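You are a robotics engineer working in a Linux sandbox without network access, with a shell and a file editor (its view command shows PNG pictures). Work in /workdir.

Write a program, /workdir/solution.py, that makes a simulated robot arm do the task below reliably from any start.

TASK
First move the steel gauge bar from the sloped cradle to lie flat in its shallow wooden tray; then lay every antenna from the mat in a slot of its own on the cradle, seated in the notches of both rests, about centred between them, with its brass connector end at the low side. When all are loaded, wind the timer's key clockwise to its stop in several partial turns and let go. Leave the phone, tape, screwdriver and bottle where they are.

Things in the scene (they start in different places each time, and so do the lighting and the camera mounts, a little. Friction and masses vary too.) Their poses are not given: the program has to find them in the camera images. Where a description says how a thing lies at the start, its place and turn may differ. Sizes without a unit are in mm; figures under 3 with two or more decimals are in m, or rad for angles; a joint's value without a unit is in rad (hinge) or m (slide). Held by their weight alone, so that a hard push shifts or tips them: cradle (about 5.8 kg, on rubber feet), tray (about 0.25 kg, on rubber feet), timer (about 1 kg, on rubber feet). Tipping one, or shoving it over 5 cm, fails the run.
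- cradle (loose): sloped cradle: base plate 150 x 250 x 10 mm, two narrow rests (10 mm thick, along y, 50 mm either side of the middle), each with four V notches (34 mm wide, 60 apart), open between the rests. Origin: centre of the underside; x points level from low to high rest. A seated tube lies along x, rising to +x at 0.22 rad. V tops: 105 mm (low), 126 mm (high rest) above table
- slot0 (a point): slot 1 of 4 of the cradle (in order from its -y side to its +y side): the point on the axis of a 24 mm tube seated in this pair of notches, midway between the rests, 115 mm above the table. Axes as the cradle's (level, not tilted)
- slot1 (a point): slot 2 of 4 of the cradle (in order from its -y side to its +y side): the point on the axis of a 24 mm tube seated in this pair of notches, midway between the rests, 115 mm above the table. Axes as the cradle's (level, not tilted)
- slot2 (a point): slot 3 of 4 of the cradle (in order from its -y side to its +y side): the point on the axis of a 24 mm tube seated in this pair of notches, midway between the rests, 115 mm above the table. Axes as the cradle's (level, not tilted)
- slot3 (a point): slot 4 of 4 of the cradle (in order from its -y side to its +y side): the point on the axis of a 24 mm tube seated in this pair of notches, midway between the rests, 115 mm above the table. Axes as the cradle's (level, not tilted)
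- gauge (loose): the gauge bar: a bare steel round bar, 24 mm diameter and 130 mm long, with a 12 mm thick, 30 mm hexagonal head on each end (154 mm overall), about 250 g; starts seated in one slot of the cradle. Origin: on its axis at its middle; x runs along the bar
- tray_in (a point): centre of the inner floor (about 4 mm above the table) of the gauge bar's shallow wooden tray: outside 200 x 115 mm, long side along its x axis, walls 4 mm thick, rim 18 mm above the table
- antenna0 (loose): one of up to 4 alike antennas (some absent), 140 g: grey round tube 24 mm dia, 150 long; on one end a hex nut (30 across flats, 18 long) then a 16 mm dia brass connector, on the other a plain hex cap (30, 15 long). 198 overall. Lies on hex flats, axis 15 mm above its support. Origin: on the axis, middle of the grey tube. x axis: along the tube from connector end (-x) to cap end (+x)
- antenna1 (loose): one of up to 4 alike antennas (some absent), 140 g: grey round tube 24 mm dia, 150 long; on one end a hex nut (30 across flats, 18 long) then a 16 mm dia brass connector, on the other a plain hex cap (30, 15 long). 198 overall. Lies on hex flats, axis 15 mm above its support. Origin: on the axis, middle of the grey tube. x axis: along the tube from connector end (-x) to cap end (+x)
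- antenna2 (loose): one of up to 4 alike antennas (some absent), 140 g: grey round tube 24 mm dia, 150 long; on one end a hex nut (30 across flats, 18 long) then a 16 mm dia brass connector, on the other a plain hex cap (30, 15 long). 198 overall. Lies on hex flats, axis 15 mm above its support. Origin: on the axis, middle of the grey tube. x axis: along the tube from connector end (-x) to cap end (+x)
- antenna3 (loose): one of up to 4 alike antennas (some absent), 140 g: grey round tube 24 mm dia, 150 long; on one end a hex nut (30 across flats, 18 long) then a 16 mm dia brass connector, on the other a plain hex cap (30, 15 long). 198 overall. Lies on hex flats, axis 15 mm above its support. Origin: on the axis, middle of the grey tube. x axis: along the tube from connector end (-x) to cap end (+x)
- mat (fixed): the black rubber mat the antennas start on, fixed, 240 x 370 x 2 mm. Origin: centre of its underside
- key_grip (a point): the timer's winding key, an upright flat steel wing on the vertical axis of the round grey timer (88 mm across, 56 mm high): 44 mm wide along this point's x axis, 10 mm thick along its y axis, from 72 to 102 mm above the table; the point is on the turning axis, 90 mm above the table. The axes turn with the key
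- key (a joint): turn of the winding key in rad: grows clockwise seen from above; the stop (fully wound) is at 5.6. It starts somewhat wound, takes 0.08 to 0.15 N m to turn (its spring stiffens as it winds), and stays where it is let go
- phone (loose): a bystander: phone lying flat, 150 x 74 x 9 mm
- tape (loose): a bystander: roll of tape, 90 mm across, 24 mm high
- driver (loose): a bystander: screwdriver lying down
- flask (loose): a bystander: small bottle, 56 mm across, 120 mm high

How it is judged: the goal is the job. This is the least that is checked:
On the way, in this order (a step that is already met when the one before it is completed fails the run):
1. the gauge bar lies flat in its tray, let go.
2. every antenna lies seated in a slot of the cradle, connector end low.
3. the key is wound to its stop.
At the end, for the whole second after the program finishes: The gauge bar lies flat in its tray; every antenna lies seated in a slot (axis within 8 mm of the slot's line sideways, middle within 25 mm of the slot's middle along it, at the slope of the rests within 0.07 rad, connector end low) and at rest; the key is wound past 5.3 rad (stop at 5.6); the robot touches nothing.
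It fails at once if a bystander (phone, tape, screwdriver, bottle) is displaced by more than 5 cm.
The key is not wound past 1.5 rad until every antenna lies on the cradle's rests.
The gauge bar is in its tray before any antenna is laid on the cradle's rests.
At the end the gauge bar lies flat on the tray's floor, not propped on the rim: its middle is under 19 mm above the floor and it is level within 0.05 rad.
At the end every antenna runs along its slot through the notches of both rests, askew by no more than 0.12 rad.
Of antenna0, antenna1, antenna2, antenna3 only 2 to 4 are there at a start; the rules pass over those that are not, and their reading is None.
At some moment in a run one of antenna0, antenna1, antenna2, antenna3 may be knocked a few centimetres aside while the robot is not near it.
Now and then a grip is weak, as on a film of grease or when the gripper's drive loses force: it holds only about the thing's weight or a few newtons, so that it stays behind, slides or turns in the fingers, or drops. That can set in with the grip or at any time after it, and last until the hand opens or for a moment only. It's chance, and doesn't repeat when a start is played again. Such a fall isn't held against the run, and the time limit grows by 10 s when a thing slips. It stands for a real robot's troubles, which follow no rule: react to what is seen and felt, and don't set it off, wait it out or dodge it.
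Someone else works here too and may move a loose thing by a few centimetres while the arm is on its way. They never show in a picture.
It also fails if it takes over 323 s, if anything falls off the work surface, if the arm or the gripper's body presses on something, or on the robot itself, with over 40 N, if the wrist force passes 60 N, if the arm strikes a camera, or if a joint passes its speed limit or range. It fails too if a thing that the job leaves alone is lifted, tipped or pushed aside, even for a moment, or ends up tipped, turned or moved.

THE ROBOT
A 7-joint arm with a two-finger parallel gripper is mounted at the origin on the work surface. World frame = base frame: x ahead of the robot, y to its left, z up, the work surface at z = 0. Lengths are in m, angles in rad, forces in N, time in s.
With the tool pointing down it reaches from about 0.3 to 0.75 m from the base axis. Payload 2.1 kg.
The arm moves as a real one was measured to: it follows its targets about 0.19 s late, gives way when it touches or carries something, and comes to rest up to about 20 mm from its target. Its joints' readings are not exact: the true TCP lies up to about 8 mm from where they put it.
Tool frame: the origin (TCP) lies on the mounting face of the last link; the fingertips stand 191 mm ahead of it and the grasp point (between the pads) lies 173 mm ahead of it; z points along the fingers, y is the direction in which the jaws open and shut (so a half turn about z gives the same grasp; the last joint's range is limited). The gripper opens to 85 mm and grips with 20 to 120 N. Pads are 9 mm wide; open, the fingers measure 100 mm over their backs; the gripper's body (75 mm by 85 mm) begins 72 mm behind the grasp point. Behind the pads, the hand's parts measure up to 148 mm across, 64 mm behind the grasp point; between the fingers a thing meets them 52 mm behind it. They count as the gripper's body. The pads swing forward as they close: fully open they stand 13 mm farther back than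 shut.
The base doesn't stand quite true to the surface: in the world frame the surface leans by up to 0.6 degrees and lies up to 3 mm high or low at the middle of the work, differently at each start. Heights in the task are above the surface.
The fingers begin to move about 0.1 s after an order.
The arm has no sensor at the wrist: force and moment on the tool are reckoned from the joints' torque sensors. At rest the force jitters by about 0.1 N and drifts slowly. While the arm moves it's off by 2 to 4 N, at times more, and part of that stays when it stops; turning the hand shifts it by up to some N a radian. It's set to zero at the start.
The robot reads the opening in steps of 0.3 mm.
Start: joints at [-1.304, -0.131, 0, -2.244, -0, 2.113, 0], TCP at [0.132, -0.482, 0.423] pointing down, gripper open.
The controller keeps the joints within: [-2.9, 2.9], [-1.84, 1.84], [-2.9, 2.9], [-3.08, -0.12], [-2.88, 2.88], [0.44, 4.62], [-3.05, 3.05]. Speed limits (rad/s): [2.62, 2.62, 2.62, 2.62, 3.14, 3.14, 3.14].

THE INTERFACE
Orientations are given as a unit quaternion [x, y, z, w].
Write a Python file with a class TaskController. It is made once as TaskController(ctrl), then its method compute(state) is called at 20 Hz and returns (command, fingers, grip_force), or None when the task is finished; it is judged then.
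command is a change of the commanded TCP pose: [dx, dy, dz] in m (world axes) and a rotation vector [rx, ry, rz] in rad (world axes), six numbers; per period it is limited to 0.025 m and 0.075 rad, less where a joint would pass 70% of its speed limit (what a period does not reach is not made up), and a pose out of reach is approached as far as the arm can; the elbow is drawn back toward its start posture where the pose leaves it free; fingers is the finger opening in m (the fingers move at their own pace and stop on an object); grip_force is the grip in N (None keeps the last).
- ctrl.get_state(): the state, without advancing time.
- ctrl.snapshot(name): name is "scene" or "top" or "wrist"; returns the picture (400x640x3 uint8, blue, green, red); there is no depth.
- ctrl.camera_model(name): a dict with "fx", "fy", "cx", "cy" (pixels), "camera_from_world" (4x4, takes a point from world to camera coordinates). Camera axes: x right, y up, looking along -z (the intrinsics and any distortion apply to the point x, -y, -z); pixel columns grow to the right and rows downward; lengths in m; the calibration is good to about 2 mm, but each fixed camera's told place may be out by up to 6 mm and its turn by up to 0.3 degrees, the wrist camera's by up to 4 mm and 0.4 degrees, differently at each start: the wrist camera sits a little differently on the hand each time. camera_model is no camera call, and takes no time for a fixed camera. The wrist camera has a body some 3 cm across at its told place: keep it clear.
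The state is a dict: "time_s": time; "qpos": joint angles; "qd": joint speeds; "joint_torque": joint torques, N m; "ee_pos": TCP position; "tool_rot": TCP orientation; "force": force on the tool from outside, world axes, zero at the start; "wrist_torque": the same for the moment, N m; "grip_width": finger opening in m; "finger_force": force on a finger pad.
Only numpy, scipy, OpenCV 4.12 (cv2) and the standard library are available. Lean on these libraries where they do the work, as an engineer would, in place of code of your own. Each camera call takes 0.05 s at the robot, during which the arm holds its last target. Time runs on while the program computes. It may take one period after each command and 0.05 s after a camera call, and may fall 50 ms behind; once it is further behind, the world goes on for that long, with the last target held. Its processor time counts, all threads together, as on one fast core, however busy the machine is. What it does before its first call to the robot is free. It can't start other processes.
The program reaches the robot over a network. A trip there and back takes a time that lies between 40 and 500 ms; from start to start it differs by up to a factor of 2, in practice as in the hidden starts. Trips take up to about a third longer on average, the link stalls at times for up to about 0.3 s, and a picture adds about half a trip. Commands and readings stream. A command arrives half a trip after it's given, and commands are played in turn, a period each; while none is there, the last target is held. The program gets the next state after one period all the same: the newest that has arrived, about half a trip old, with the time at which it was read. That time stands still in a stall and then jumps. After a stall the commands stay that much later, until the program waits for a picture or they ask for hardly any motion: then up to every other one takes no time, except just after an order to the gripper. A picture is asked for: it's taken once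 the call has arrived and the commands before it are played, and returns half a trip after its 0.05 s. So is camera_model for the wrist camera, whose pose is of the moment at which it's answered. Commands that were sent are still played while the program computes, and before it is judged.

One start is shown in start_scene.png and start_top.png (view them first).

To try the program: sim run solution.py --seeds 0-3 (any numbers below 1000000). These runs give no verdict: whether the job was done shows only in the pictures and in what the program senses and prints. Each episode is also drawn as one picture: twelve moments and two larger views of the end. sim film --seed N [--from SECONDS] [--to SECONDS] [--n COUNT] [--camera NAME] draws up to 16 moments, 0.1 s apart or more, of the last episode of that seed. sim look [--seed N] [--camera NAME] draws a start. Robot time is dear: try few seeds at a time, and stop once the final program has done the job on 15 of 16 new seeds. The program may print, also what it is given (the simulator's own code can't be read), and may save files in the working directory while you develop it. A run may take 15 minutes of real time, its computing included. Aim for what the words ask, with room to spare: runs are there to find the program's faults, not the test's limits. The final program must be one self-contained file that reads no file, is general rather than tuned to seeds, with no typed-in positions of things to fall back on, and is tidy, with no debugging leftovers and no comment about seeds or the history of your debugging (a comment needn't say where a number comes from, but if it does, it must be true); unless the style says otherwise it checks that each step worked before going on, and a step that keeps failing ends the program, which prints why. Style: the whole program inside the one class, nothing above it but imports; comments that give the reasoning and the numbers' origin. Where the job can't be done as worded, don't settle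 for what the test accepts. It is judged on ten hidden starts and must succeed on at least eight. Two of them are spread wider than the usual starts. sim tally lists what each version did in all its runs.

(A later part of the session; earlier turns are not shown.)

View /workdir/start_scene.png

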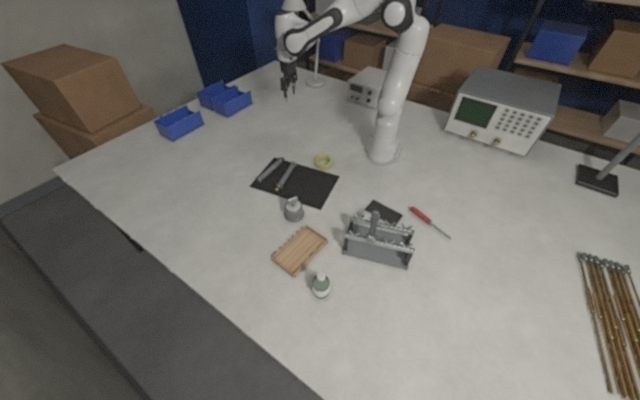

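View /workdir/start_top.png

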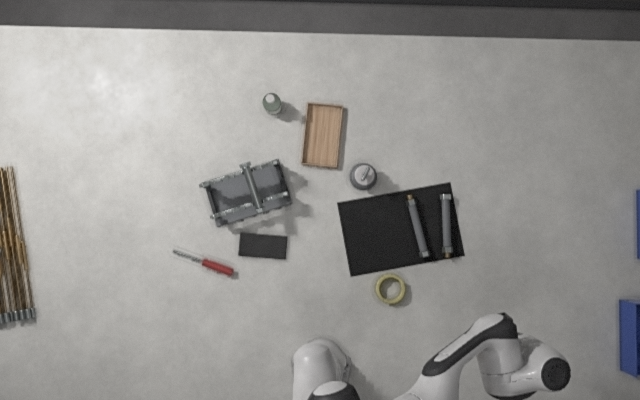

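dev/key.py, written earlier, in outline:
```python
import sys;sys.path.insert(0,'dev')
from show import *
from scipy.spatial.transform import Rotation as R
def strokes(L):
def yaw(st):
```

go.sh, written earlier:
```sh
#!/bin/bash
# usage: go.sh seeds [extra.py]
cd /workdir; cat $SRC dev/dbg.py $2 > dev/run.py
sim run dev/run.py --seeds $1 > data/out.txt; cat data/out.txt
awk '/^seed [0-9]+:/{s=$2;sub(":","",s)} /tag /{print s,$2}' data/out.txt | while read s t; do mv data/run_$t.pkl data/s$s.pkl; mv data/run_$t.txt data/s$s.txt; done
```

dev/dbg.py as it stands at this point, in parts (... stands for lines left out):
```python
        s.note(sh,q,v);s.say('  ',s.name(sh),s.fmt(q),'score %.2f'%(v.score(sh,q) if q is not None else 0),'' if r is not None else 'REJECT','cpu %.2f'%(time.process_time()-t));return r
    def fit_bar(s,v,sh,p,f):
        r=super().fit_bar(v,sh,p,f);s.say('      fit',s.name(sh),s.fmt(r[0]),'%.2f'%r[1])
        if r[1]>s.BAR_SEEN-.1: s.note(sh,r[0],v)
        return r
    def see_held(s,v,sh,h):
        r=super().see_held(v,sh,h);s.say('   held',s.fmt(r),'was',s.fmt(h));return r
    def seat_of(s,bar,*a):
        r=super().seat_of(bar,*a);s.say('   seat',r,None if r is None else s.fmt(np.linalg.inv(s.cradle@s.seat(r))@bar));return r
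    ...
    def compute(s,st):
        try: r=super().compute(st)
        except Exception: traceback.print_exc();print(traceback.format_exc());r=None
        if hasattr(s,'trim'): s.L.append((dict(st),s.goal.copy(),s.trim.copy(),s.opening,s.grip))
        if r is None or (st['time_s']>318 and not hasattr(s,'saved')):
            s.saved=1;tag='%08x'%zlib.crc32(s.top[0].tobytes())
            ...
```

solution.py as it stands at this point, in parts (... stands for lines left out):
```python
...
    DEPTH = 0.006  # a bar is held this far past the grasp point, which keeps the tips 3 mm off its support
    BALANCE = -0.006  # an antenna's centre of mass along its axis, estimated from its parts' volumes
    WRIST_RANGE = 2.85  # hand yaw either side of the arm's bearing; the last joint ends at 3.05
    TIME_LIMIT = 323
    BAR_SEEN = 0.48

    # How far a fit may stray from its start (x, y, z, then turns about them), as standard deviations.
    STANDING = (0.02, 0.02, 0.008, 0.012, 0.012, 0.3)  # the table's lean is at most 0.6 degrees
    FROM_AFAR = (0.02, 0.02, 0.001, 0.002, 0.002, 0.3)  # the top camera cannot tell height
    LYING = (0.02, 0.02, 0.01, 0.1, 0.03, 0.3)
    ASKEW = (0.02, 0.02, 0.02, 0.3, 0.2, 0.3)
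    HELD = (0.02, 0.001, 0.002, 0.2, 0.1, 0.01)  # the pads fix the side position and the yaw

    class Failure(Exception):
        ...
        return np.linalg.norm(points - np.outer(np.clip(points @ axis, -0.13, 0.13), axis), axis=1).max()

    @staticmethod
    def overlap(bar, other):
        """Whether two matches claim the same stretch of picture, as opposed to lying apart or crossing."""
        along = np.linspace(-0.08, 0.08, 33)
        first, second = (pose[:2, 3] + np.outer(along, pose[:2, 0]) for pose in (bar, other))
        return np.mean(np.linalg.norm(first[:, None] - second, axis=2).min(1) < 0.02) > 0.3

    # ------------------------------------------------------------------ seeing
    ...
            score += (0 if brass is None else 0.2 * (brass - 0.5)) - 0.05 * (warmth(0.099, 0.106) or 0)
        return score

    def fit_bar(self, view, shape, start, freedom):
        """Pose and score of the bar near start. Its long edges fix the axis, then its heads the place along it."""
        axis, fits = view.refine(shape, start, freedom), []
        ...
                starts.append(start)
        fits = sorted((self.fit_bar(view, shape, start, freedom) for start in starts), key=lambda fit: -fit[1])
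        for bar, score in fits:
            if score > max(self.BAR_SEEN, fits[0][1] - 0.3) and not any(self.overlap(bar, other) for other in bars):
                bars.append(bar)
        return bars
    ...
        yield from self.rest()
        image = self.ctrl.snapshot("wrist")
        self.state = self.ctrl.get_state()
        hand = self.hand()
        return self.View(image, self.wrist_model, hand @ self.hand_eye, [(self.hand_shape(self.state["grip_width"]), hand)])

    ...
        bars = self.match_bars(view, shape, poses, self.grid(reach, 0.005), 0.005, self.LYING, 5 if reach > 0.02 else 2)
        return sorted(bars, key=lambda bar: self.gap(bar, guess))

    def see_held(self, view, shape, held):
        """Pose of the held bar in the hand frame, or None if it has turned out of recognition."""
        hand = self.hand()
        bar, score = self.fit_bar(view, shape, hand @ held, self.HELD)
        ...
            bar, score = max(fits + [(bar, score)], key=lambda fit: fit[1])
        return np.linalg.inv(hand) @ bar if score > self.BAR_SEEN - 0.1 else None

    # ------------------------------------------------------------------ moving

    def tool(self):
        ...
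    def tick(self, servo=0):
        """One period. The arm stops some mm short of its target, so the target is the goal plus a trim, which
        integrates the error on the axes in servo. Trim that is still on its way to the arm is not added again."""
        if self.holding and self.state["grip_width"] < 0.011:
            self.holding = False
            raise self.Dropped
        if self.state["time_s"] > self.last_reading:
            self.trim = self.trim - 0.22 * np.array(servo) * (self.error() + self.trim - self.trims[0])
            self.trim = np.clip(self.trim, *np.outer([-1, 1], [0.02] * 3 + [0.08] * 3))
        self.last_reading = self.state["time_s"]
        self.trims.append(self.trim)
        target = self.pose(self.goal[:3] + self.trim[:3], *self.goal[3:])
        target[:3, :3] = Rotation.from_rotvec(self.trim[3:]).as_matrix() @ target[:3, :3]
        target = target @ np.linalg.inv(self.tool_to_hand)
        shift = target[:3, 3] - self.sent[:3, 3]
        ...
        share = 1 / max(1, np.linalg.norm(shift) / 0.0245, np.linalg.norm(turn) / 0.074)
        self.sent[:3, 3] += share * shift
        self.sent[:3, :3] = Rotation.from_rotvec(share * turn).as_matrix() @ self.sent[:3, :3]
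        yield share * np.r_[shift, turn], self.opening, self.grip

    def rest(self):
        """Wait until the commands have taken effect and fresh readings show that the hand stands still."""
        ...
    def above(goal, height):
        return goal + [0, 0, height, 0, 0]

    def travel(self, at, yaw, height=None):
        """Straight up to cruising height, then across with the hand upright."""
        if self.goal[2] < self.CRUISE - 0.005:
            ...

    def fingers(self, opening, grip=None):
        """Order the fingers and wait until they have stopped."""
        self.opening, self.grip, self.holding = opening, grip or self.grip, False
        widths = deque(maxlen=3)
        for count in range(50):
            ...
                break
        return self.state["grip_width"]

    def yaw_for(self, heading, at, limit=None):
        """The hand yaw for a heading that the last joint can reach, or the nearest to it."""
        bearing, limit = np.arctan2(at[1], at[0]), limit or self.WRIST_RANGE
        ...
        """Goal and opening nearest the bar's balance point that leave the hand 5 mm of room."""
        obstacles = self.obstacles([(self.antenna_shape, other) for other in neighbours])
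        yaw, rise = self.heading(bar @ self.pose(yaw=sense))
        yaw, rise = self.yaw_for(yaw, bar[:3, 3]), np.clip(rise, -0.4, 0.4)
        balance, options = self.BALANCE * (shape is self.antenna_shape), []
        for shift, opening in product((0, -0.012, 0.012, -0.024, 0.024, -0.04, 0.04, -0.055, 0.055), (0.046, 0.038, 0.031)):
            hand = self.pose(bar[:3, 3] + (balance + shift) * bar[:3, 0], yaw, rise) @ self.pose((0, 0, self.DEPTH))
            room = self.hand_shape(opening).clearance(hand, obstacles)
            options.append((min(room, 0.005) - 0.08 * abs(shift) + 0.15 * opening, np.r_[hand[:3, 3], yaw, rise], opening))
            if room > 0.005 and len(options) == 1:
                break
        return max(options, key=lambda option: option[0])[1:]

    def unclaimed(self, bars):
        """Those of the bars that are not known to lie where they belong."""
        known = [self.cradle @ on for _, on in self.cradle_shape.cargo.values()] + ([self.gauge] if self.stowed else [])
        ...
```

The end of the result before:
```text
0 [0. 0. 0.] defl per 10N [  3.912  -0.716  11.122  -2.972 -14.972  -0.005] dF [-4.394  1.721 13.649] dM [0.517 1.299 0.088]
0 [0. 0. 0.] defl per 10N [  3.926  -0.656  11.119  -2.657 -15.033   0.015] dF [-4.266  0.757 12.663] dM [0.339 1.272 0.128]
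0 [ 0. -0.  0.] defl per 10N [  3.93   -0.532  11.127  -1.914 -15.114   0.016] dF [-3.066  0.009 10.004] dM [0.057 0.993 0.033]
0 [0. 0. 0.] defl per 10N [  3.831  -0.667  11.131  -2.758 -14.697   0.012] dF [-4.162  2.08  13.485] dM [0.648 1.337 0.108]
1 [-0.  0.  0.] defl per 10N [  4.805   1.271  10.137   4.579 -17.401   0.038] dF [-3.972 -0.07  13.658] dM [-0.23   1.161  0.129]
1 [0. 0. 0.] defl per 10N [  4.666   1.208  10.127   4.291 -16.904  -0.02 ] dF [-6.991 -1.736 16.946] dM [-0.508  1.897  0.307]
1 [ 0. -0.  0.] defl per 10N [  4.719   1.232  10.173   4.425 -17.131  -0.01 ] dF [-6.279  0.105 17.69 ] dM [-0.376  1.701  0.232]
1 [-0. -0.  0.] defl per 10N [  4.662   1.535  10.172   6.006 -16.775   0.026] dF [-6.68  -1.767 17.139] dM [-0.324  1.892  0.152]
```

```bash
cd /workdir; sed -i 's/-.35\*out/-.42*out/; s/1.3\*side/1.55*side/' dev/x_probe.py; dev/go.sh 1 dev/x_probe.py; grep timer_sh data/s1.txt; cat > dev/key2.py <<'E'
import sys;sys.path.insert(0,'dev')
from key import *
rows=[]
for s in sys.argv[1:]:
  for k in strokes(load(s)['L']):
    t=np.array([l[0]['time_s'] for l in k]);ok=np.r_[True,np.diff(t)>0];k=[l for l,o in zip(k,ok) if o];t=t[ok]
    y=np.unwrap([yaw(l[0]) for l in k]);rate=-np.gradient(y,t);F=np.array([l[0]['force'] for l in k]);t7=np.array([l[0]['joint_torque'][6] for l in k]);mz=np.array([l[0]['wrist_torque'][2] for l in k])
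    ff=np.array([l[0]['finger_force'] for l in k]);w=np.array([l[0]['grip_width']*1e3 for l in k])
    r0=np.percentile(rate,75)
    rows.append(np.hstack([plot([(t7,-1,1.5,(0,0,255)),(mz,-1,1.5,(255,0,0))],620,250,'%s t7,Mz -1..1.5 turned %.2f'%(s,y[0]-y[-1])),plot([(np.clip(rate-r0,-.08,.02),-.08,.02,(0,0,0)),(ff-ff[3],-2,8,(200,0,200)),(w,4,9,(0,128,0))],620,250,'rate-r0 -.08...02, finger force -2..8, width 4..9'),plot([(F[:,2]-F[3,2],-10,40,(0,0,255)),(F[:,0]-F[3,0],-10,40,(255,0,0)),(F[:,1]-F[3,1],-10,40,(0,128,0))],620,250,'F -10..40')]))
cv2.imwrite('m.png',np.vstack(rows))
E
python3 dev/key2.py 1
```

View /workdir/m.png

```text
seed 1: ran (103.19 s, 2.84 s of it while the program computed)
  peaks (forces smoothed over 0.04 s; joint_speed as a share of its limit): {'wrist_N': 19.55, 'joint_speed': 0.43}; upsets: ['antenna2 knocked at 38.8 s']
  printed:
    tag 131ef214 cpu 6.3
seed 1 drawn, picture: /workdir/pics/film_19_1.png
1 run
   4.7    timer_shape [410.1 103.    0.1] [-0.342 -0.006 -0.027] score 0.76  cpu 0.18
   7.5    timer_shape [408.6 106.5   0.4] [-0.353 -0.005 -0.014] score 0.75  cpu 0.10
   9.7    timer_shape [408.2 108.3   0.6] [-0.346 -0.004 -0.015] score 0.70  cpu 0.10
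  21.6    timer_shape [410.2 106.8  -0.1] [ 0.411  0.01  -0.005] score 0.70  cpu 0.11
  22.6    timer_shape [410.3 106.6   0. ] [ 0.439  0.012 -0.012] score 0.70  cpu 0.12
  25.1    timer_shape [409.8 108.    0.6] [ 0.395  0.016 -0.019] score 0.70  cpu 0.10
  37.0    timer_shape [409.3 106.2   0.1] [ 1.162  0.011 -0.006] score 0.78  cpu 0.10
  40.5    timer_shape [410.8 108.4   0.1] [ 1.162  0.018 -0.014] score 0.74  cpu 0.12
  43.0    timer_shape [410.1 109.9   0.6] [ 1.159  0.016 -0.012] score 0.71  cpu 0.12
  57.9    timer_shape [413.1 106.8  -0.3] [2.606 0.002 0.014] score 0.76  cpu 0.10
  58.9    timer_shape [413.2 106.8  -0.3] [2.605 0.002 0.013] score 0.75  cpu 0.11
  61.4    timer_shape [413.  108.7   0.3] [2.601 0.002 0.01 ] score 0.73  cpu 0.09
  72.6    timer_shape [412.5 108.5  -0.2] [2.239 0.006 0.005] score 0.75  cpu 0.10
  76.1    timer_shape [412.  110.8   0.1] [2.227 0.013 0.008] score 0.72  cpu 0.11
  79.1    timer_shape [411.3 112.6   0.7] [2.23  0.01  0.008] score 0.69  cpu 0.10
  88.8    timer_shape [412.  110.8   0.1] [ 1.846  0.015 -0.001] score 0.73  cpu 0.09
  89.7    timer_shape [412.  110.8   0. ] [ 1.847  0.015 -0.001] score 0.72  cpu 0.10
  91.7    timer_shape [411.8 112.1   0.7] [1.862 0.013 0.   ] score 0.69  cpu 0.09
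 101.7    timer_shape [412.6 110.6   0.1] [ 1.492  0.017 -0.009] score 0.74  cpu 0.10
```

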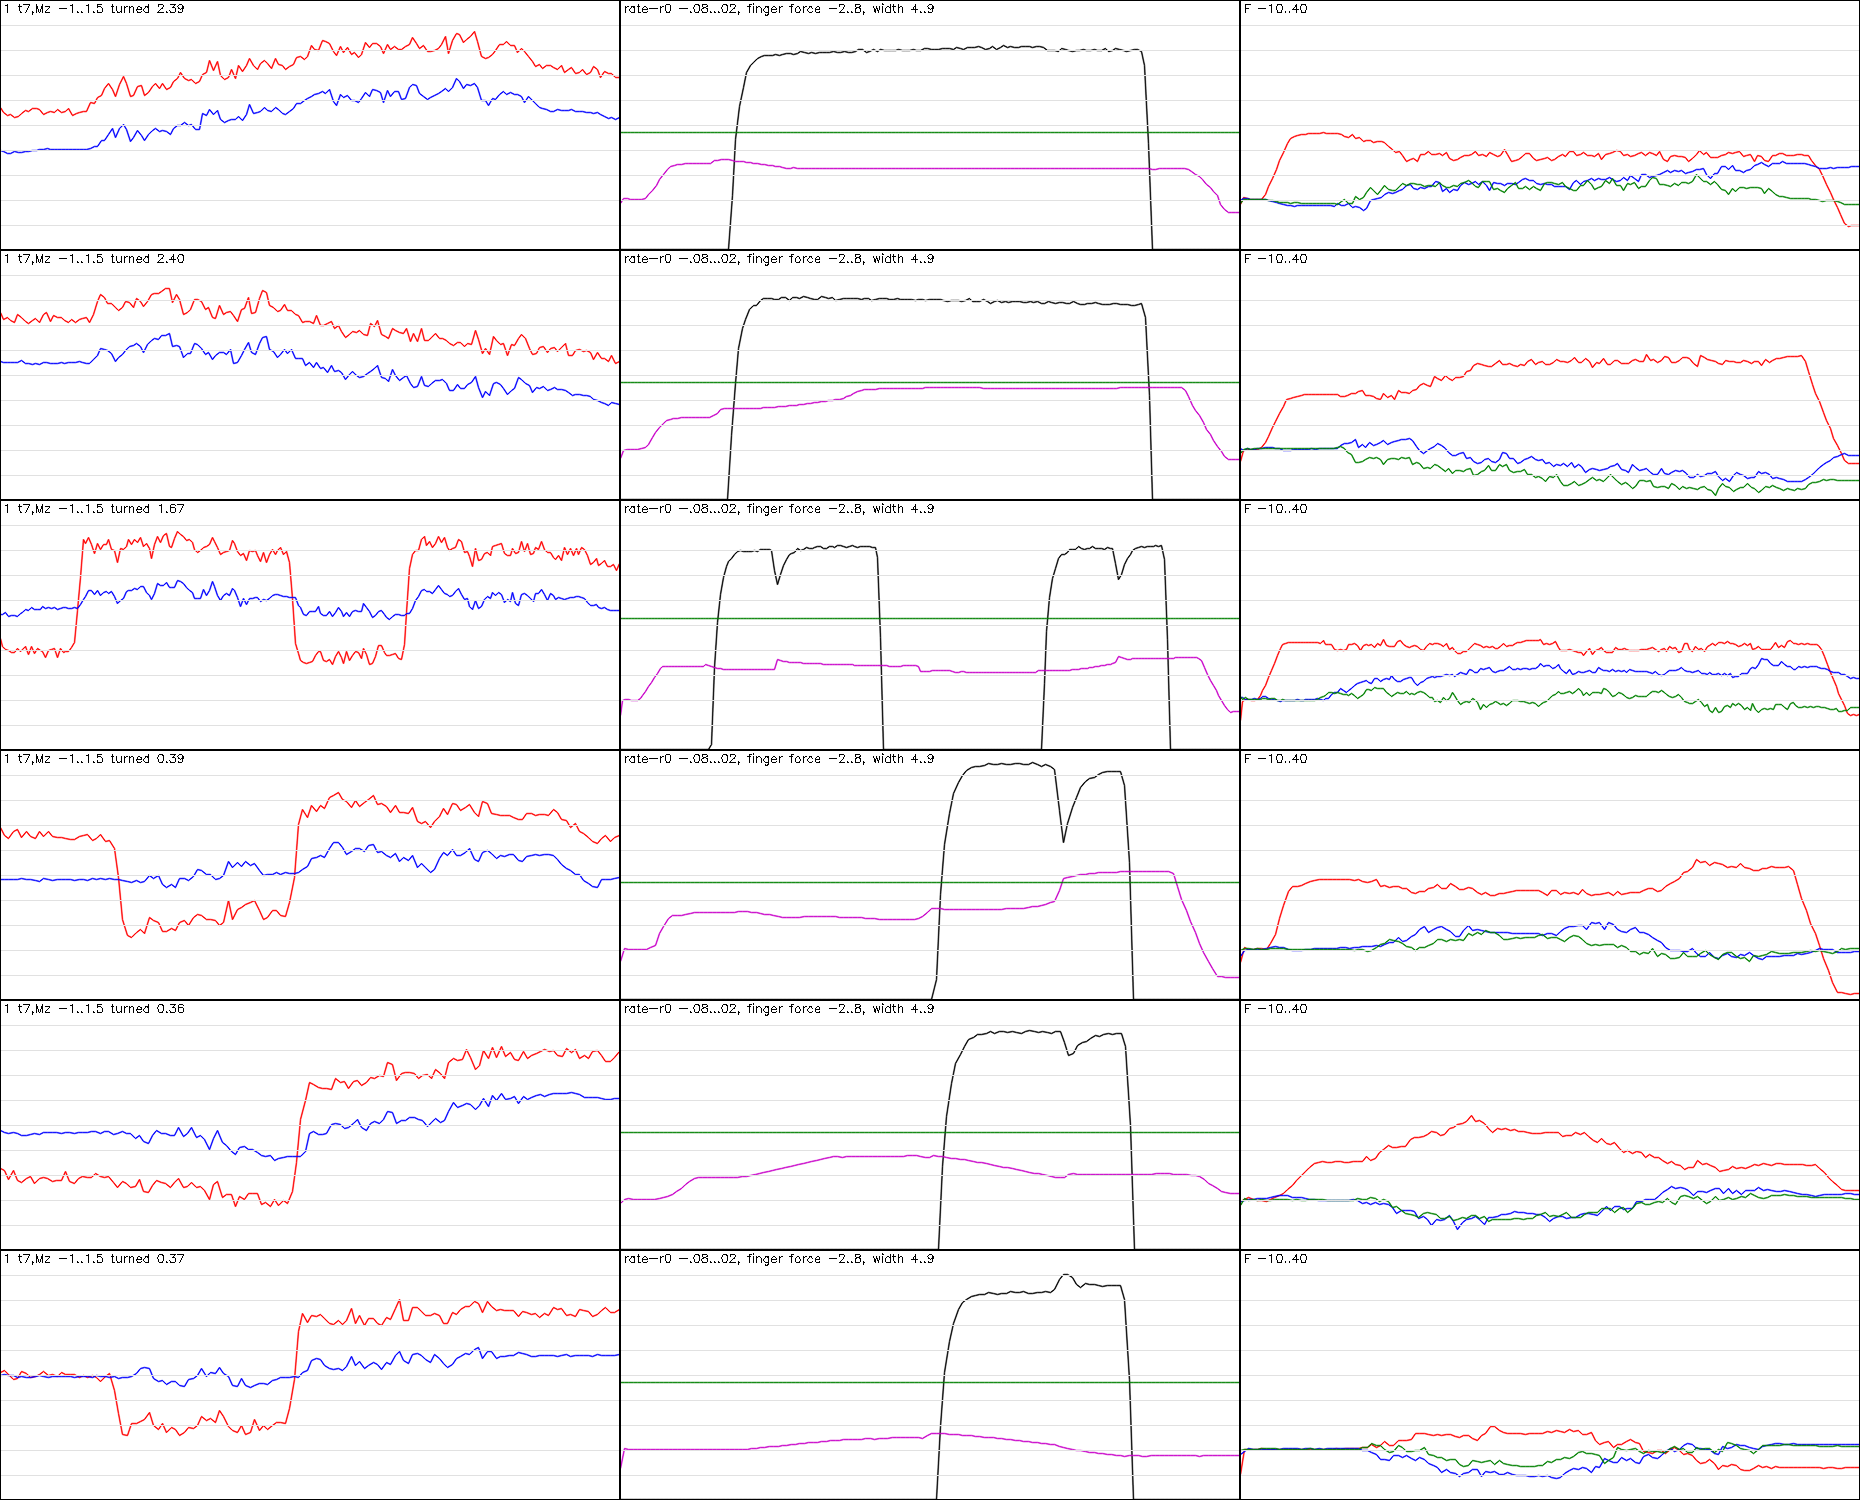

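```bash
cd /workdir; python3 - <<'E'
s=open('solution.py').read()
def rep(a,b,n=1):
    global s
    assert s.count(a)>=1,a
    s=s.replace(a,b)
def cut(a,b,new):
    global s
    i=s.index(a);j=s.index(b,i) if b else len(s);s=s[:i]+new+s[j:]
rep("    BAR_SEEN = 0.48\n","")
rep("    TIME_LIMIT = 323\n","    TILT_RANGE = 0.38  # tilting the hand outwards much more brings the wrist near its singularity\n    TIME_LIMIT = 323\n")
rep("    HELD = (0.02, 0.001, 0.002, 0.2, 0.1, 0.01)","    SEATED = (0.02, 0.002, 0.001, 0.3, 0.005, 0.02)  # the notches fix all but the place along the slot\n    HELD = (0.02, 0.001, 0.001, 0.2, 0.1, 0.01)")
rep("score > max(self.BAR_SEEN, fits[0][1] - 0.3)","score > max(self.least_score(shape), fits[0][1] - 0.3)")
rep("    def fit_bar(self",'''    def least_score(self, shape):
        """Above this a match counts as a bar. The steel gauge mirrors its surroundings and has no brass."""
        return 0.58 if shape is self.antenna_shape else 0.48

    def fit_bar(self''')
cut("    def see_held(self","    # ------------------------------------------------------------------ moving",'''    def see_held(self, view, shape):
        """Updates the held bar's pose in the hand frame; whether it could be made out."""
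        hand, start = self.hand(), self.held.copy()
        start[:3, 3] = (start[:3, 3] @ start[:3, 0]) * start[:3, 0] * [1, 0, 1] - [0, 0, self.DEPTH]
        start = self.pose((0, 0, -self.DEPTH), *self.heading(self.held)) @ self.pose(
            ((self.held[:3, 3] + [0, 0, self.DEPTH]) @ self.held[:3, 0], 0, 0))
        bar, score = self.fit_bar(view, shape, hand @ start, self.HELD)
        if score < self.least_score(shape) + 0.1:
            # It may have swung about the line between the pads, until it met the hand at about 0.9 rad.
            poses = [hand @ self.pose((0, 0, -self.DEPTH), rise=angle) for angle in self.spread(1.0, 0.1)]
            swung, better = max((self.fit_bar(view, shape, pose, self.HELD) for pose in poses), key=lambda fit: fit[1])
            if better > score + 0.08:
                bar, score = swung, better
        if score > self.least_score(shape) - 0.1:
            self.held = np.linalg.inv(hand) @ bar
            view.screens.append((shape, bar))
        return score > self.least_score(shape) - 0.1

    def see_seated(self, view):
        """Checks the loaded slots. An antenna that is off centre or gone goes on the waiting list.
        Returns whether all are at least still in their notches."""
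        in_notches = True
        for slot, (shape, on) in list(self.cradle_shape.cargo.items()):
            expected = self.cradle @ self.seat(slot, on[0, 3])
            if view.shows(expected[:3, 3] + np.outer(self.spread(0.09, 0.01), expected[:3, 0])).mean() < 0.5:
                continue
            bar, score = self.fit_bar(view, shape, expected, self.SEATED)
            seen = score > self.least_score(shape) - 0.05
            if seen and self.seat_of(bar) == slot:
                self.cradle_shape.cargo[slot] = (shape, np.linalg.inv(self.cradle) @ bar)
            else:
                print(f"the antenna in slot {slot + 1} does not show seated and centred at {self.state['time_s']:.0f} s")
                del self.cradle_shape.cargo[slot]
                self.waiting.insert(0, bar if seen else expected)
                in_notches &= seen and self.seat_of(bar, 0.04) == slot
        return in_notches

    def see_gauge_in_tray(self, view):
        """Whether the view shows the gauge flat on the tray's floor; if it is over the tray, updates its pose."""
        # The steel mirrors the wood at its flanks, which blurs its edges, but its top shows as a grey strip.
        xs, ys = self.spread(0.106, 0.002), self.spread(0.06, 0.002)
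        cells = np.array(list(product(xs, ys, [0.028])))
        points = cells @ self.tray[:3, :3].T + self.tray[:3, 3]
        grey = (view.sample(view.warmth, points) < 0.05) & view.shows(points)
        grey = cv2.morphologyEx(grey.reshape(len(xs), -1).astype(np.uint8), cv2.MORPH_OPEN, np.ones((3, 3)))
        count, labels = cv2.connectedComponents(grey)
        for label in range(1, count):
            strip = cells[labels.ravel() == label, :2]
            axis = np.linalg.svd(strip - strip.mean(0), full_matrices=False)[2][0]
            if 0.135 < np.ptp(strip @ axis) < 0.18 and np.ptp(strip @ [-axis[1], axis[0]]) < 0.04:
                self.gauge = self.tray @ self.pose((*strip.mean(0), 0.019), np.arctan2(axis[1], axis[0]))
                # Wholly between the walls, it has nothing to be propped on.
                return bool((np.abs(strip).max(0) < (0.101, 0.052)).all())
        return False

    def see_strays(self, view, shape):
        """Bars that lie any way round: flat on the table, propped on something, on the cradle or leaning on it."""
        busy = np.zeros(view.image.shape[:2], bool)
        busy[::6, ::6] = self.busy(view)[::6, ::6]
        for height, rises, from_cradle in ((0.02, (0,), 1), (0.125, (-0.22, 0, 0.22), 0.17), (0.04, (-0.2, 0.2), 1),
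                                           (0.07, (-0.9, -0.55, 0.55, 0.9), 0.22)):
            spots = view.lift(busy, height + self.cradle[2, 3])
            spots = spots[(np.linalg.norm(spots[:, :2] - self.cradle[:2, 3], axis=1) < from_cradle)
                          & (np.linalg.norm(spots[:, :2] - self.goal[:2], axis=1) < 0.25)]
            if len(spots):
                middle = np.r_[self.goal[:2], spots[0, 2]]
                poses = [self.pose(middle, yaw, rise) for yaw, rise in product(np.arange(0, np.pi, np.pi / 45), rises)]
                bars = self.match_bars(view, shape, poses, spots - middle, 0.007, self.ASKEW, 8)
                bars = self.unclaimed(bars, self.waiting)
                if bars:
                    return bars
        return []

    def unclaimed(self, bars, others=()):
        """Those of the bars that are neither known to lie where they belong nor among the others."""
        known = [self.cradle @ on for _, on in self.cradle_shape.cargo.values()] + [self.gauge] * self.stowed + list(others)
        return [bar for bar in bars
                if all(self.gap(bar, other) > 0.015 or abs(bar[2, 3] - other[2, 3]) > 0.022 for other in known)]

''')
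rep('''        start[:3, 3] = (start[:3, 3] @ start[:3, 0]) * start[:3, 0] * [1, 0, 1] - [0, 0, self.DEPTH]
''','')
rep("hand, start = self.hand(), self.held.copy()","hand = self.hand()")
rep('''        if self.holding and self.state["grip_width"] < 0.011:
            self.holding = False
''','''        if self.held is not None and self.state["grip_width"] < 0.011:
            self.held = None
''')
rep('''        target = self.pose(self.goal[:3] + self.trim[:3], *self.goal[3:])
        target[:3, :3] = Rotation.from_rotvec(self.trim[3:])''','''        offset = self.trim + self.push
        target = self.pose(self.goal[:3] + offset[:3], *self.goal[3:])
        target[:3, :3] = Rotation.from_rotvec(offset[3:])''')
cut("    def travel(self","    def yaw_for",'''    def travel(self, at, yaw, extra=0.0):
        """Straight up to cruising height, then across with the hand upright."""
        hanging = 0 if self.held is None else 0.11 * max(abs(self.held[2, 0]) - 0.1, 0)
        if self.goal[2] < self.CRUISE + hanging - 0.005:
            yield from self.move(np.r_[self.goal[:2], self.CRUISE + hanging, self.goal[3:]])
        # The trim made up for friction in one posture and direction; it would only be wrong in the next.
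        self.trim = np.zeros(6)
        radius = np.hypot(*at[:2])
        yield from self.move(np.r_[at[:2] * np.clip(radius, 0.32, 0.76) / radius, self.CRUISE + hanging + extra, yaw, 0])

    def approach(self, goal):
        """To the hover pose over a goal, by way of cruising height unless the hand is nearly over it."""
        if np.linalg.norm(goal[:2] - self.goal[:2]) > 0.03 or abs(goal[3] - self.goal[3]) > 0.3:
            yield from self.travel(goal, goal[3])
        yield from self.move(self.above(goal, self.HOVER))

    def lower(self, goal):
        """Sink to a goal from its hover pose, trimming sideways on the way and in height at the end. Stops at a
        push of 11 N (the reading errs by up to 4 N in motion). Returns whether the hand got there."""
        yield from self.move(np.r_[goal[:2], self.goal[2] - 0.006, goal[3:]], 0.1)
        if not (yield from self.settle(0.005)):
            return False
        free, goals = self.state["force"], list(self.path(goal, 0.055))
        for count, self.goal in enumerate(goals + goals[-1:] * (self.lag + 16)):
            arrived = count >= len(goals) + self.lag
            if arrived and abs(self.error()[2]) < 0.0015:
                break
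            yield from self.tick((0, 0, 1, 0, 0, 0) if arrived else (1, 1, 0, 1, 1, 1))
            if np.linalg.norm(self.state["force"] - free) > 11:
                self.goal = np.r_[self.goal[:2], self.hand()[2, 3] - self.trim[2], self.goal[3:]]
                break
        yield from self.rest()
        return self.hand()[2, 3] - goal[2] < 0.007

    def fingers(self, opening):
        """Order the fingers and wait until they have stopped; returns their opening."""
        self.opening, self.held = opening, None
        widths = deque(maxlen=3)
        for count in range(40):
            then = self.state["time_s"]
            yield from self.tick()
            if self.state["time_s"] > then:
                widths.append(self.state["grip_width"])
            pressing = opening == 0 and (self.state["finger_force"] > self.GRIP / 2 or count > 20)
            if abs(self.state["grip_width"] - opening) < 0.002 or (pressing and len(widths) == 3 and np.ptp(widths) < 0.0004):
                break
        return self.state["grip_width"]

''')
rep("self.opening, self.grip\n","self.opening, self.GRIP\n")
rep("    TIME_LIMIT = 323\n","    GRIP = 80  # N; the fingers flex under it, so the 24 mm tube reads about 19 mm and the 10 mm key about 7 mm\n    TIME_LIMIT = 323\n")
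rep("        yaw, rise = self.yaw_for(yaw, bar[:3, 3]), np.clip(rise, -0.4, 0.4)\n","        # One picture gives the rise to about 0.05 rad only, so a bar that seems nearly level is taken as level.\n        level = abs(rise) < 0.08\n        yaw, tilt = self.yaw_for(yaw, bar[:3, 3]), 0 if level else np.clip(rise, -self.TILT_RANGE, self.TILT_RANGE)\n")
rep("(balance + shift) * bar[:3, 0], yaw, rise)","(balance + shift) * bar[:3, 0], yaw, tilt)")
rep("np.r_[hand[:3, 3], yaw, rise], opening))","np.r_[hand[:3, 3], yaw, tilt], opening))")
cut("    def unclaimed(self, bars):",None,'''    def spot_bar(self, shape, guess, target):
        """Look down on a guess; the unclaimed bars near it, nearest first."""
        self.opening = 0.046
        yaw = self.heading(guess)[0] + self.choose_sense(shape, guess, target)
        yield from self.travel(guess[:3, 3], self.yaw_for(yaw, guess[:3, 3]))
        view = yield from self.look()
        if np.linalg.norm(guess[:2, 3] - self.cradle[:2, 3]) < 0.13:
            self.see_cradle(view)
        return self.unclaimed(self.see_bars(view, shape, guess, 0.12), self.waiting if shape is self.gauge_shape else ())

    def hunt(self, shape, near):
        """Search for a bar that fell or is not where it was: first around near, then over the rest of the work."""
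        self.opening = 0.085
        for count, at in enumerate((near, near, self.cradle[:3, 3], self.tray[:3, 3], self.mat[:3, 3], self.timer[:3, 3])):
            # The second look turns the hand, to see what the fingers hid.
            yield from self.travel(at, np.arctan2(at[1], at[0]) + 1.5 * (count == 1), 0.085)
            bars = self.see_strays((yield from self.look()), shape)
            if bars:
                return bars[0]
        raise self.Failure("a bar is nowhere to be seen")

    def recover(self, shape, origin):
        """Where a bar that slipped from the fingers may be now."""
        print(f"a bar slipped from the fingers at {self.state['time_s']:.0f} s")
        hand = self.hand()[:3, 3]
        if np.linalg.norm(hand[:2] - origin[:2, 3]) < 0.04:
            return origin
        return (yield from self.hunt(shape, hand))

    def pick(self, shape, bar, target, neighbours):
        """Grip a bar that has been seen from above and lift it clear. Returns where it lay; self.held tells
        whether it is in the hand."""
        for _ in range(3):
            sense = self.choose_sense(shape, bar, target)
            grasp, self.opening = self.plan_grasp(shape, bar, sense, neighbours)
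            yield from self.approach(grasp)
            view = yield from self.look()
            bars = self.see_bars(view, shape, bar, 0.015) or self.unclaimed(self.see_bars(view, shape, bar, 0.07))
            if not bars:
                return bar
            stayed = np.abs(bars[0] - bar)[:3, 3].max() < 0.015 and bars[0][:3, 0] @ bar[:3, 0] > 0.98
            bar = bars[0]
            if stayed:
                break
        else:
            return bar
        grasp, self.opening = self.plan_grasp(shape, bar, sense, neighbours)
        if not (yield from self.lower(grasp)):
            print("something keeps the fingers from getting round the bar")
            return bar
        opening = self.opening
        width = yield from self.fingers(0)
        if not 0.0165 < width < 0.027 or self.state["finger_force"] < self.GRIP / 2:
            print(f"no sound grip on the tube: {1000 * width:.0f} mm at {self.state['finger_force']:.0f} N")
            yield from self.fingers(opening)
            return bar
        rise = self.heading(bar @ self.pose(yaw=sense))[1] - grasp[4]
        self.held = (self.pose((0, 0, -self.DEPTH), rise=rise * (abs(rise) > 0.08)) @ self.pose(yaw=sense)
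                     @ self.pose(((bar[:3, 3] - grasp[:3]) @ bar[:3, 0], 0, 0)))
        yield from self.move(self.above(self.goal, 0.02), 0.1)
        yield from self.travel(self.goal, self.goal[3])
        return bar

    def release_goal(self, shape, target):
        """The goal that puts the held bar at target, as far as the hand's tilt allows."""
        goals, ahead = [], np.sign(self.held[0, 0])
        for option in [target] + [target @ self.pose(yaw=np.pi)] * (shape is self.gauge_shape):
            yaw = self.yaw_for(self.heading(option)[0] + np.pi * (ahead < 0), option[:3, 3], 3.0)
            tilt = np.clip(ahead * (self.heading(option)[1] - self.heading(self.held)[1]), -self.TILT_RANGE, self.TILT_RANGE)
            # Where the tilt falls short, the bar swings level about the pads as it lands; so aim the gripped point.
            gripped = option[:3, 3] - option[:3, 0] * ((self.held[:3, 3] + [0, 0, self.DEPTH]) @ self.held[:3, 0])
            goals.append(np.r_[gripped + self.DEPTH * self.pose(yaw=yaw, rise=tilt)[:3, 2], yaw, tilt])
        return min(goals, key=lambda goal: abs(goal[3] - np.arctan2(goal[1], goal[0])))

    def place(self, shape, see, aim):
        """Lay the held bar at aim(), after a look from above and one from close by. see(view) refreshes what
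        aim() goes by and tells whether it showed. Returns the pose aimed at, or None if aim() found no place."""
        target, blocked = aim(), False
        if target is not None:
            goal = self.release_goal(shape, target)
            yield from self.travel(goal, goal[3])
        for _ in range(6):
            if target is None:
                return None
            view = yield from self.look()
            self.see_held(view, shape)
            if not see(view):
                yield from self.travel(goal, goal[3], 0.06)
                continue
            target = aim()
            if target is None:
                return None
            goal = self.release_goal(shape, target)
            if np.abs(self.above(goal, self.HOVER) - self.goal)[:3].max() > 0.012 or abs(goal[3] - self.goal[3]) > 0.1:
                yield from self.approach(goal)
            elif (yield from self.lower(goal)) or blocked:
                yield from self.fingers(0.042)
                yield from self.move(self.above(self.goal, 0.03), 0.12)
                return target
            else:
                blocked = True
                yield from self.move(self.above(goal, self.HOVER), 0.1)
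        raise self.Failure("the place for a bar does not show or keeps moving")

    def aim_at_tray(self):
        """Flat on the tray's floor, as near its middle as leaves the hand 25 mm from the tall things."""
        obstacles = self.obstacles()
        obstacles = obstacles[obstacles[:, 2] > self.tray[2, 3] + 0.035]

        def merit(target):
            goal = self.release_goal(self.gauge_shape, target)
            room = self.hand_shape(0.042).clearance(self.pose(goal[:3], *goal[3:]), obstacles)
            return min(room, 0.025) - 0.1 * np.linalg.norm(target[:2, 3] - self.tray[:2, 3])

        places = product((0, -0.008, 0.008), (0, -0.01, 0.01, -0.02, 0.02))
        return max((self.tray @ self.pose((x, y, 0.019)) for x, y in places), key=merit)

    def aim_at_cradle(self):
        """The best free seat for the held antenna, or None if there is none or it is held too far awry."""
        # The pads have to fit between the rests, and the hand has to make up for any swing.
        if abs(self.held[0, 3]) > 0.032 or abs(self.held[2, 0]) > 0.15 or not self.cradle_in_order:
            return None
        turn = np.arange(0, 2 * np.pi, 0.15)
        winding = [self.timer[:3, 3] + np.c_[radius * np.cos(turn), radius * np.sin(turn), np.full(len(turn), z)]
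                   for radius, z in ((0.025, 0.09), (0.04, 0.12), (0.065, 0.15))]
        obstacles = np.vstack([self.bystanders, *winding])

        def merit(option):
            # Keep from the bottle and from where the hand will wind the key. With room to spare, the slot
            # farthest from the mat goes first, so that nothing is carried over loaded ones.
            bar = self.cradle @ self.seat(*option)
            return (min(self.antenna_shape.clearance(bar, obstacles), 0.02) - 0.3 * abs(option[1])
                    + 0.02 * np.linalg.norm(bar[:2, 3] - self.mat[:2, 3]) + 0.004 * (option[0] == self.slot))

        free = [slot for slot in range(len(self.SLOTS)) if slot not in self.cradle_shape.cargo
                and not any(other[2, 3] > 0.06 and self.overlap(self.cradle @ self.seat(slot), other, 0.04, 0)
                            for other in self.waiting)]
        if not free:
            return None
        self.slot, along = max(product(free, (0, -0.007, 0.007)), key=merit)
        return self.cradle @ self.seat(self.slot, along)

    def aim_at_mat(self):
        """The place on the mat with the most room for the held antenna and the hand."""
        obstacles = self.obstacles([(self.antenna_shape, bar) for bar in self.waiting])

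        def merit(at):
            room = min(shape.clearance(at, obstacles) for shape in (self.hand_shape(0.046), self.antenna_shape))
            return min(room, 0.04) - 0.01 * np.linalg.norm(at[:3, 3] - self.mat[:3, 3])

        target = max((self.mat @ self.pose((0, y, 0.02)) for y in self.spread(0.14, 0.02)), key=merit)
        hand_outward = (target[:2, 0] @ target[:2, 3] > 0) == (self.held[0, 0] > 0)
        return target if hand_outward else target @ self.pose(yaw=np.pi)

    # ------------------------------------------------------------------ the gauge and the antennas

    def inspect(self, pose, see, name):
        """Look down on a thing from cruising height, and from higher if it does not show."""
        bearing = np.arctan2(pose[1, 3], pose[0, 3])
        for extra in (0, 0.1):
            yield from self.travel(pose[:3, 3], bearing + self.wrap(self.heading(pose)[0] - bearing, np.pi), extra)
            view = yield from self.look()
            if see(view):
                return view
        raise self.Failure(f"the wrist camera does not show the {name}")

    def find_gauge(self):
        view = yield from self.inspect(self.cradle, self.see_cradle, "cradle")
        fits = [self.fit_bar(view, self.gauge_shape, self.cradle @ self.seat(slot), self.SEATED)
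                for slot in range(len(self.SLOTS))]
        self.gauge = max(fits, key=lambda fit: fit[1])[0]

    def check_tray(self):
        self.opening = 0.06
        self.stowed = self.see_gauge_in_tray((yield from self.inspect(self.tray, self.see_tray, "tray")))
        return self.stowed

    def stow_gauge(self):
        shape = self.gauge_shape
        for _ in range(6):
            try:
                bars = yield from self.spot_bar(shape, self.gauge, self.tray)
                if not bars:
                    self.gauge = yield from self.hunt(shape, self.gauge[:3, 3])
                else:
                    self.gauge = bars[0]
                    self.gauge = yield from self.pick(shape, self.gauge, self.tray, self.waiting)
                if self.held is not None:
                    self.see_held((yield from self.look()), shape)
                    self.gauge = yield from self.place(shape, self.see_tray, self.aim_at_tray)
            except self.Dropped:
                self.gauge = yield from self.recover(shape, self.gauge)
            if np.linalg.norm(self.gauge[:3, 3] - self.tray[:3, 3]) < 0.07 and (yield from self.check_tray()):
                return
        raise self.Failure("the gauge bar could not be laid flat in its tray")

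    def load_antenna(self):
        """One try at taking the first waiting antenna to a slot. Wherever else it ends up, it waits there."""
        shape, guess, self.slot = self.antenna_shape, self.waiting[0], None
        bars = yield from self.spot_bar(shape, guess, self.cradle)
        if not bars:
            del self.waiting[0]
            self.waiting.insert(0, (yield from self.hunt(shape, guess[:3, 3])))
            return
        # What shows may be a neighbour rather than the one sought; that one then stays on the list.
        bar = bars[0]
        del self.waiting[int(np.argmin([self.gap(bar, other) for other in self.waiting]))]
        if self.seat_of(bar) is not None:
            self.cradle_shape.cargo[self.seat_of(bar)] = (shape, np.linalg.inv(self.cradle) @ bar)
            return

        def see(view):
            shows = self.see_cradle(view)
            self.cradle_in_order = not shows or self.see_seated(view)
            return shows

        try:
            bar = yield from self.pick(shape, bar, self.cradle, bars[1:])
            if self.held is None:
                self.waiting.append(bar)
                return
            self.cradle_in_order = True
            seat = None
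            if self.see_held((yield from self.look()), shape):
                seat = yield from self.place(shape, see, self.aim_at_cradle)
            if seat is None:
                print("the antenna sits awry in the fingers or has no clear slot: laying it on the mat for now")
                self.waiting.append((yield from self.place(shape, lambda view: True, self.aim_at_mat)))
                return
        except self.Dropped:
            self.waiting.insert(0, (yield from self.recover(shape, bar)))
            return
        self.cradle_shape.cargo[self.slot] = (shape, np.linalg.inv(self.cradle) @ seat)
        self.see_seated((yield from self.inspect(seat, self.see_cradle, "cradle")))

    def load_antennas(self):
        """Load what is waiting, until a look at the cradle shows every antenna seated."""
        for _ in range(len(self.waiting) + 10):
            if self.waiting:
                yield from self.load_antenna()
            else:
                self.opening = 0.085
                self.see_seated((yield from self.inspect(self.cradle, self.see_cradle, "cradle")))
                if not self.waiting:
                    return
        raise self.Failure("an antenna could not be seated in the cradle")

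    # ------------------------------------------------------------------ the key

    def twist(self):
        """How far the hand is turned clockwise from the arm's bearing, which is about the last joint's angle."""
        return np.arctan2(self.goal[1], self.goal[0]) - self.goal[3]

    def grip_key(self):
        """Grip the key with the wrist turned back as far as it goes; whether the grip is sound."""
        def goal(near):
            # The fingertips reach 18 mm down the 30 mm wing.
            return np.r_[self.timer[:3, 3] + 0.102 * self.timer[:3, 2],
                         near + self.wrap(self.heading(self.timer)[0] - near, np.pi), 0]

        grip = goal(np.arctan2(self.timer[1, 3], self.timer[0, 3]) + 2.7 - np.pi / 2)
        yield from self.move(np.r_[grip[:2], max(self.goal[2], grip[2] + 0.035), grip[3:]])
        yield from self.move(self.above(grip, 0.035))
        if not self.see_timer((yield from self.look()), 0.06):
            yield from self.inspect(self.timer, lambda view: self.see_timer(view, 0.12), "timer")
            return False
        if np.abs(goal(grip[3]) - grip)[:3].max() > 0.012 or abs(goal(grip[3])[3] - grip[3]) > 0.15:
            return False
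        # An off-centre grip would drag the timer about, so look once more with the fingers round the key.
        if (yield from self.lower(goal(grip[3]))) and self.see_timer((yield from self.look()), 0.009):
            yield from self.move(goal(grip[3]), 0.05)
            yield from self.settle(0.001)
            if 0.003 < (yield from self.fingers(0)) < 0.0115 and self.state["finger_force"] > self.GRIP / 2:
                return True
        print("no sound grip on the key")
        return False

    def press(self, depth):
        """Command the hand this far below its goal; the arm gives way by about 1 mm per N. It also gives way
        outwards and pitches, in ratios taken from a spring model of its joints, so the command leans against that."""
        outward = np.r_[self.goal[:2], 0] / np.hypot(*self.goal[:2])
        push = depth * np.r_[-0.41 * outward - [0, 0, 1], 1.5 * np.cross([0, 0, 1], outward)]
        for self.push in np.linspace(self.push, push, 11)[1:]:
            yield from self.tick()
        self.idle_ticks = 0
        yield from self.rest()

    def turn_key(self, angle):
        """Turn clockwise at a steady rate, ending early if the stop is felt. Returns the hand's yaw there, or None.

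        At the stop the torque rises by only some 0.2 N m before the timer spins on its feet, which is lost in the
        joints' friction readings. But the springy wrist falls back by several mrad, and that shows as a dip in its
        rate of turn, which is otherwise steady to about 0.002 rad/s."""
        rates, quiet_until, felt = deque(maxlen=6), 0, None
        width, height = self.state["grip_width"], self.hand()[2, 3]
        for self.goal in self.path(self.goal - [0, 0, 0, min(angle, self.WRIST_RANGE - self.twist()), 0], 0.1, 0.45):
            before, then = self.heading(self.hand())[0], self.state["time_s"]
            yield from self.tick()
            yaw, now = self.heading(self.hand())[0], self.state["time_s"]
            if abs(self.state["grip_width"] - width) > 0.0015 or self.hand()[2, 3] < height - 0.008:
                raise self.Dropped
            if now - then > 0.11:  # a stall of the link holds up the commands, which makes a dip too
                quiet_until = now + 0.45
            if now > then and angle > 0:
                rates.append(self.wrap(before - yaw) / (now - then))
                if now < quiet_until:
                    rates.clear()
                elif max(rates) > 0.3 and rates[-1] < max(rates) - 0.014:
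                    felt = yaw
                    break
        yield from self.rest()
        return felt

    def at_stop(self):
        """Back the key off and wind it again. If it was at its stop, that is felt anew just where the hand was."""
        for _ in range(2):
            if self.twist() > self.WRIST_RANGE - 0.3:
                break
            end = self.heading(self.hand())[0]
            yield from self.turn_key(-0.45)
            felt = yield from self.turn_key(0.9)
            if felt is None:
                break
            if abs(self.wrap(felt - end)) < 0.12:
                return True
        return False

    def wind(self):
        """Wind in strokes of 1.8 rad. The hand leans on the key with about 25 N meanwhile: under its weight alone
        the timer spins on its feet before the key is fully wound."""
        self.opening = 0.04
        yield from self.inspect(self.timer, lambda view: self.see_timer(view, 0.12), "timer")
        turned = 0.0
        for _ in range(12):
            wound = False
            if (yield from self.grip_key()):
                start, height = self.goal[3], self.hand()[2, 3]
                try:
                    yield from self.press(0.028)
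                    if self.hand()[2, 3] < height - 0.008:
                        raise self.Dropped
                    yield from self.turn_key(1.8)
                    # The key starts below 1.5 rad, so the stop at 5.6 rad is at least 4.1 rad away.
                    wound = turned + start - self.goal[3] > 3.9 and (yield from self.at_stop())
                except self.Dropped:
                    print(f"the fingers slipped on the key at {self.state['time_s']:.0f} s")
                turned += start - self.goal[3]
                yield from self.press(0)
            yield from self.fingers(0.04)
            yield from self.move(np.r_[self.goal[:2], max(self.goal[2], self.timer[2, 3] + 0.137), self.goal[3:]], 0.12)
            if wound:
                print(f"the key is at its stop after {turned:.1f} rad")
                return
            self.see_timer((yield from self.look()), 0.02)
        raise self.Failure("the key's stop could not be felt")

    # ------------------------------------------------------------------ the job

    def prepare(self):
        top = self.top_view()
        image = self.ctrl.snapshot("wrist")
        asked = self.ctrl.get_state()["time_s"]
        self.wrist_model = self.ctrl.camera_model("wrist")
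        self.state = self.ctrl.get_state()
        # Periods until a command shows in the readings: the round trip just timed and about 0.27 s of arm lag.
        self.lag = round(20 * (min(self.state["time_s"] - asked, 0.6) + 0.27))
        self.trims = deque(maxlen=self.lag)
        self.goal = np.r_[0, 0, 0, self.heading(self.hand())]
        self.start_from_here()
        self.hand_eye = self.calibrate_wrist(image, np.linalg.inv(self.wrist_model["camera_from_world"] @ self.hand()))
        self.survey(top)
        self.waiting = sorted(self.antennas_on_mat(top), key=lambda bar: np.linalg.norm(bar[:2, 3] - self.cradle[:2, 3]))
        if not 2 <= len(self.waiting) <= 4:
            raise self.Failure(f"{len(self.waiting)} antennas show on the mat, not 2 to 4")

    def job(self):
        self.prepare()
        yield from self.find_gauge()
        yield from self.stow_gauge()
        yield from self.load_antennas()
        yield from self.wind()
        # Things may have been knocked while the arm was busy elsewhere.
        if self.state["time_s"] < self.TIME_LIMIT - 15:
            if not (yield from self.check_tray()):
                yield from self.stow_gauge()
            yield from self.load_antennas()
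        yield from self.rest()
        print(f"done at {self.state['time_s']:.0f} s: gauge in its tray, {len(self.cradle_shape.cargo)} antennas seated, key wound")

    def __init__(self, ctrl):
        cv2.setNumThreads(1)  # the time of all threads is charged, so more of them gain nothing
        self.build_shapes()
        self.ctrl, self.top_model = ctrl, ctrl.camera_model("top")
        self.tool_to_hand = self.pose((0, 0, 0.173), roll=np.pi)
        self.opening, self.held, self.stowed = 0.085, None, False
        self.push, self.last_reading, self.idle_ticks = np.zeros(6), 0.0, 0
        self.steps = self.job()

    def compute(self, state):
        self.state = state
        self.idle_ticks += 1
        try:
            return next(self.steps, None)
        except self.Failure as reason:
            print(f"stopped at {state['time_s']:.0f} s: {reason}")
            return None
''')
rep('''    def overlap(bar, other):
        """Whether two matches claim the same stretch of picture, as opposed to lying apart or crossing."""''','''    def overlap(bar, other, within, share):
        """Whether more than a share of one bar's length comes within a plan distance of another's axis."""''')
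rep("axis=2).min(1) < 0.02) > 0.3","axis=2).min(1) < within) > share")
rep("self.overlap(bar, other) for","self.overlap(bar, other, 0.02, 0.3) for")
open('solution.py','w').write(s)
d=open('dev/dbg.py').read()
d=d.replace("s.BAR_SEEN-.1","s.least_score(sh)-.1").replace("s.opening,s.grip)","s.opening,80)")
d=d.replace("""    def see_held(s,v,sh,h):
        r=super().see_held(v,sh,h);s.say('   held',s.fmt(r),'was',s.fmt(h));return r""","""    def see_held(s,v,sh):
        r=super().see_held(v,sh);s.say('   held',r,s.fmt(s.held));return r
    def see_gauge_in_tray(s,v):
        r=super().see_gauge_in_tray(v);s.say('   intray',r,s.fmt(np.linalg.inv(s.tray)@s.gauge));return r
    def turn_key(s,a):
        y=s.heading(s.hand())[0];r=yield from super().turn_key(a);s.say('turn',a,'from %.3f'%y,'felt',r,'end %.3f'%s.heading(s.hand())[0]);return r
    def press(s,d):
        f=s.state['force'];yield from super().press(d);s.say('press',d,s.state['force']-f)
    def plan_grasp(s,sh,bar,sense,nb):
        g,o=super().plan_grasp(sh,bar,sense,nb);s.say('   plan shift %.0f open %.0f room %.0f nb %d'%(1e3*(g[:3]-bar[:3,3])@bar[:3,0],o*1e3,1e3*s.hand_shape(o).clearance(s.pose(g[:3],*g[3:]),s.obstacles([(s.antenna_shape,x) for x in nb])),len(nb)));return g,o""")
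open('dev/dbg.py','w').write(d)
E
time dev/go.sh 1-3
```

```text
seed 1: ran (246.07 s, 20.65 s of it while the program computed)
  peaks (forces smoothed over 0.04 s; joint_speed as a share of its limit): {'wrist_N': 12.1, 'joint_speed': 0.46}; upsets: ['antenna2 knocked at 38.8 s']
  printed:
    the antenna sits awry in the fingers or has no clear slot: laying it on the mat for now
    the antenna in slot 4 does not show seated and centred at 82 s
    the antenna sits awry in the fingers or has no clear slot: laying it on the mat for now
    the antenna in slot 4 does not show seated and centred at 115 s
    the antenna sits awry in the fingers or has no clear slot: laying it on the mat for now
    the antenna in slot 4 does not show seated and centred at 143 s
    the antenna sits awry in the fingers or has no clear slot: laying it on the mat for now
    the antenna in slot 4 does not show seated and centred at 167 s
    the antenna sits awry in the fingers or has no clear slot: laying it on the mat for now
    the antenna in slot 4 does not show seated and centred at 193 s
    the antenna sits awry in the fingers or has no clear slot: laying it on the mat for now
    the antenna in slot 4 does not show seated and centred at 218 s
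    the antenna sits awry in the fingers or has no clear slot: laying it on the mat for now
    stopped at 244 s: an antenna could not be seated in the cradle
    tag 131ef214 cpu 27.1
seed 2: ran (198.0 s, 20.12 s of it while the program computed)
  peaks (forces smoothed over 0.04 s; joint_speed as a share of its limit): {'wrist_N': 23.11, 'joint_speed': 0.55}; upsets: ['tray was moved 19 mm at 14.9 s', 'antenna3 knocked at 55.2 s']
  printed:
    the antenna sits awry in the fingers or has no clear slot: laying it on the mat for now
    the antenna sits awry in the fingers or has no clear slot: laying it on the mat for now
    the key is at its stop after 5.5 rad
    done at 197 s: gauge in its tray, 3 antennas seated, key wound
    tag 5129358c cpu 25.2
seed 3: ran (141.89 s, 11.61 s of it while the program computed)
  peaks (forces smoothed over 0.04 s; joint_speed as a share of its limit): {'wrist_N': 20.31, 'joint_speed': 0.43}; upsets: ['tray was moved 25 mm at 3.2 s', 'antenna3 knocked at 32.3 s']
  printed:
    the antenna in slot 3 does not show seated and centred at 83 s
    the key is at its stop after 5.5 rad
    done at 140 s: gauge in its tray, 3 antennas seated, key wound
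    tag 49650b13 cpu 15.7
seed 1 drawn, picture: /workdir/pics/film_22_1.png
seed 2 drawn, picture: /workdir/pics/film_22_2.png
seed 3 drawn, picture: /workdir/pics/film_22_3.png
3 run

real	6m33.300s
user	0m0.062s
sys	0m0.011s
```

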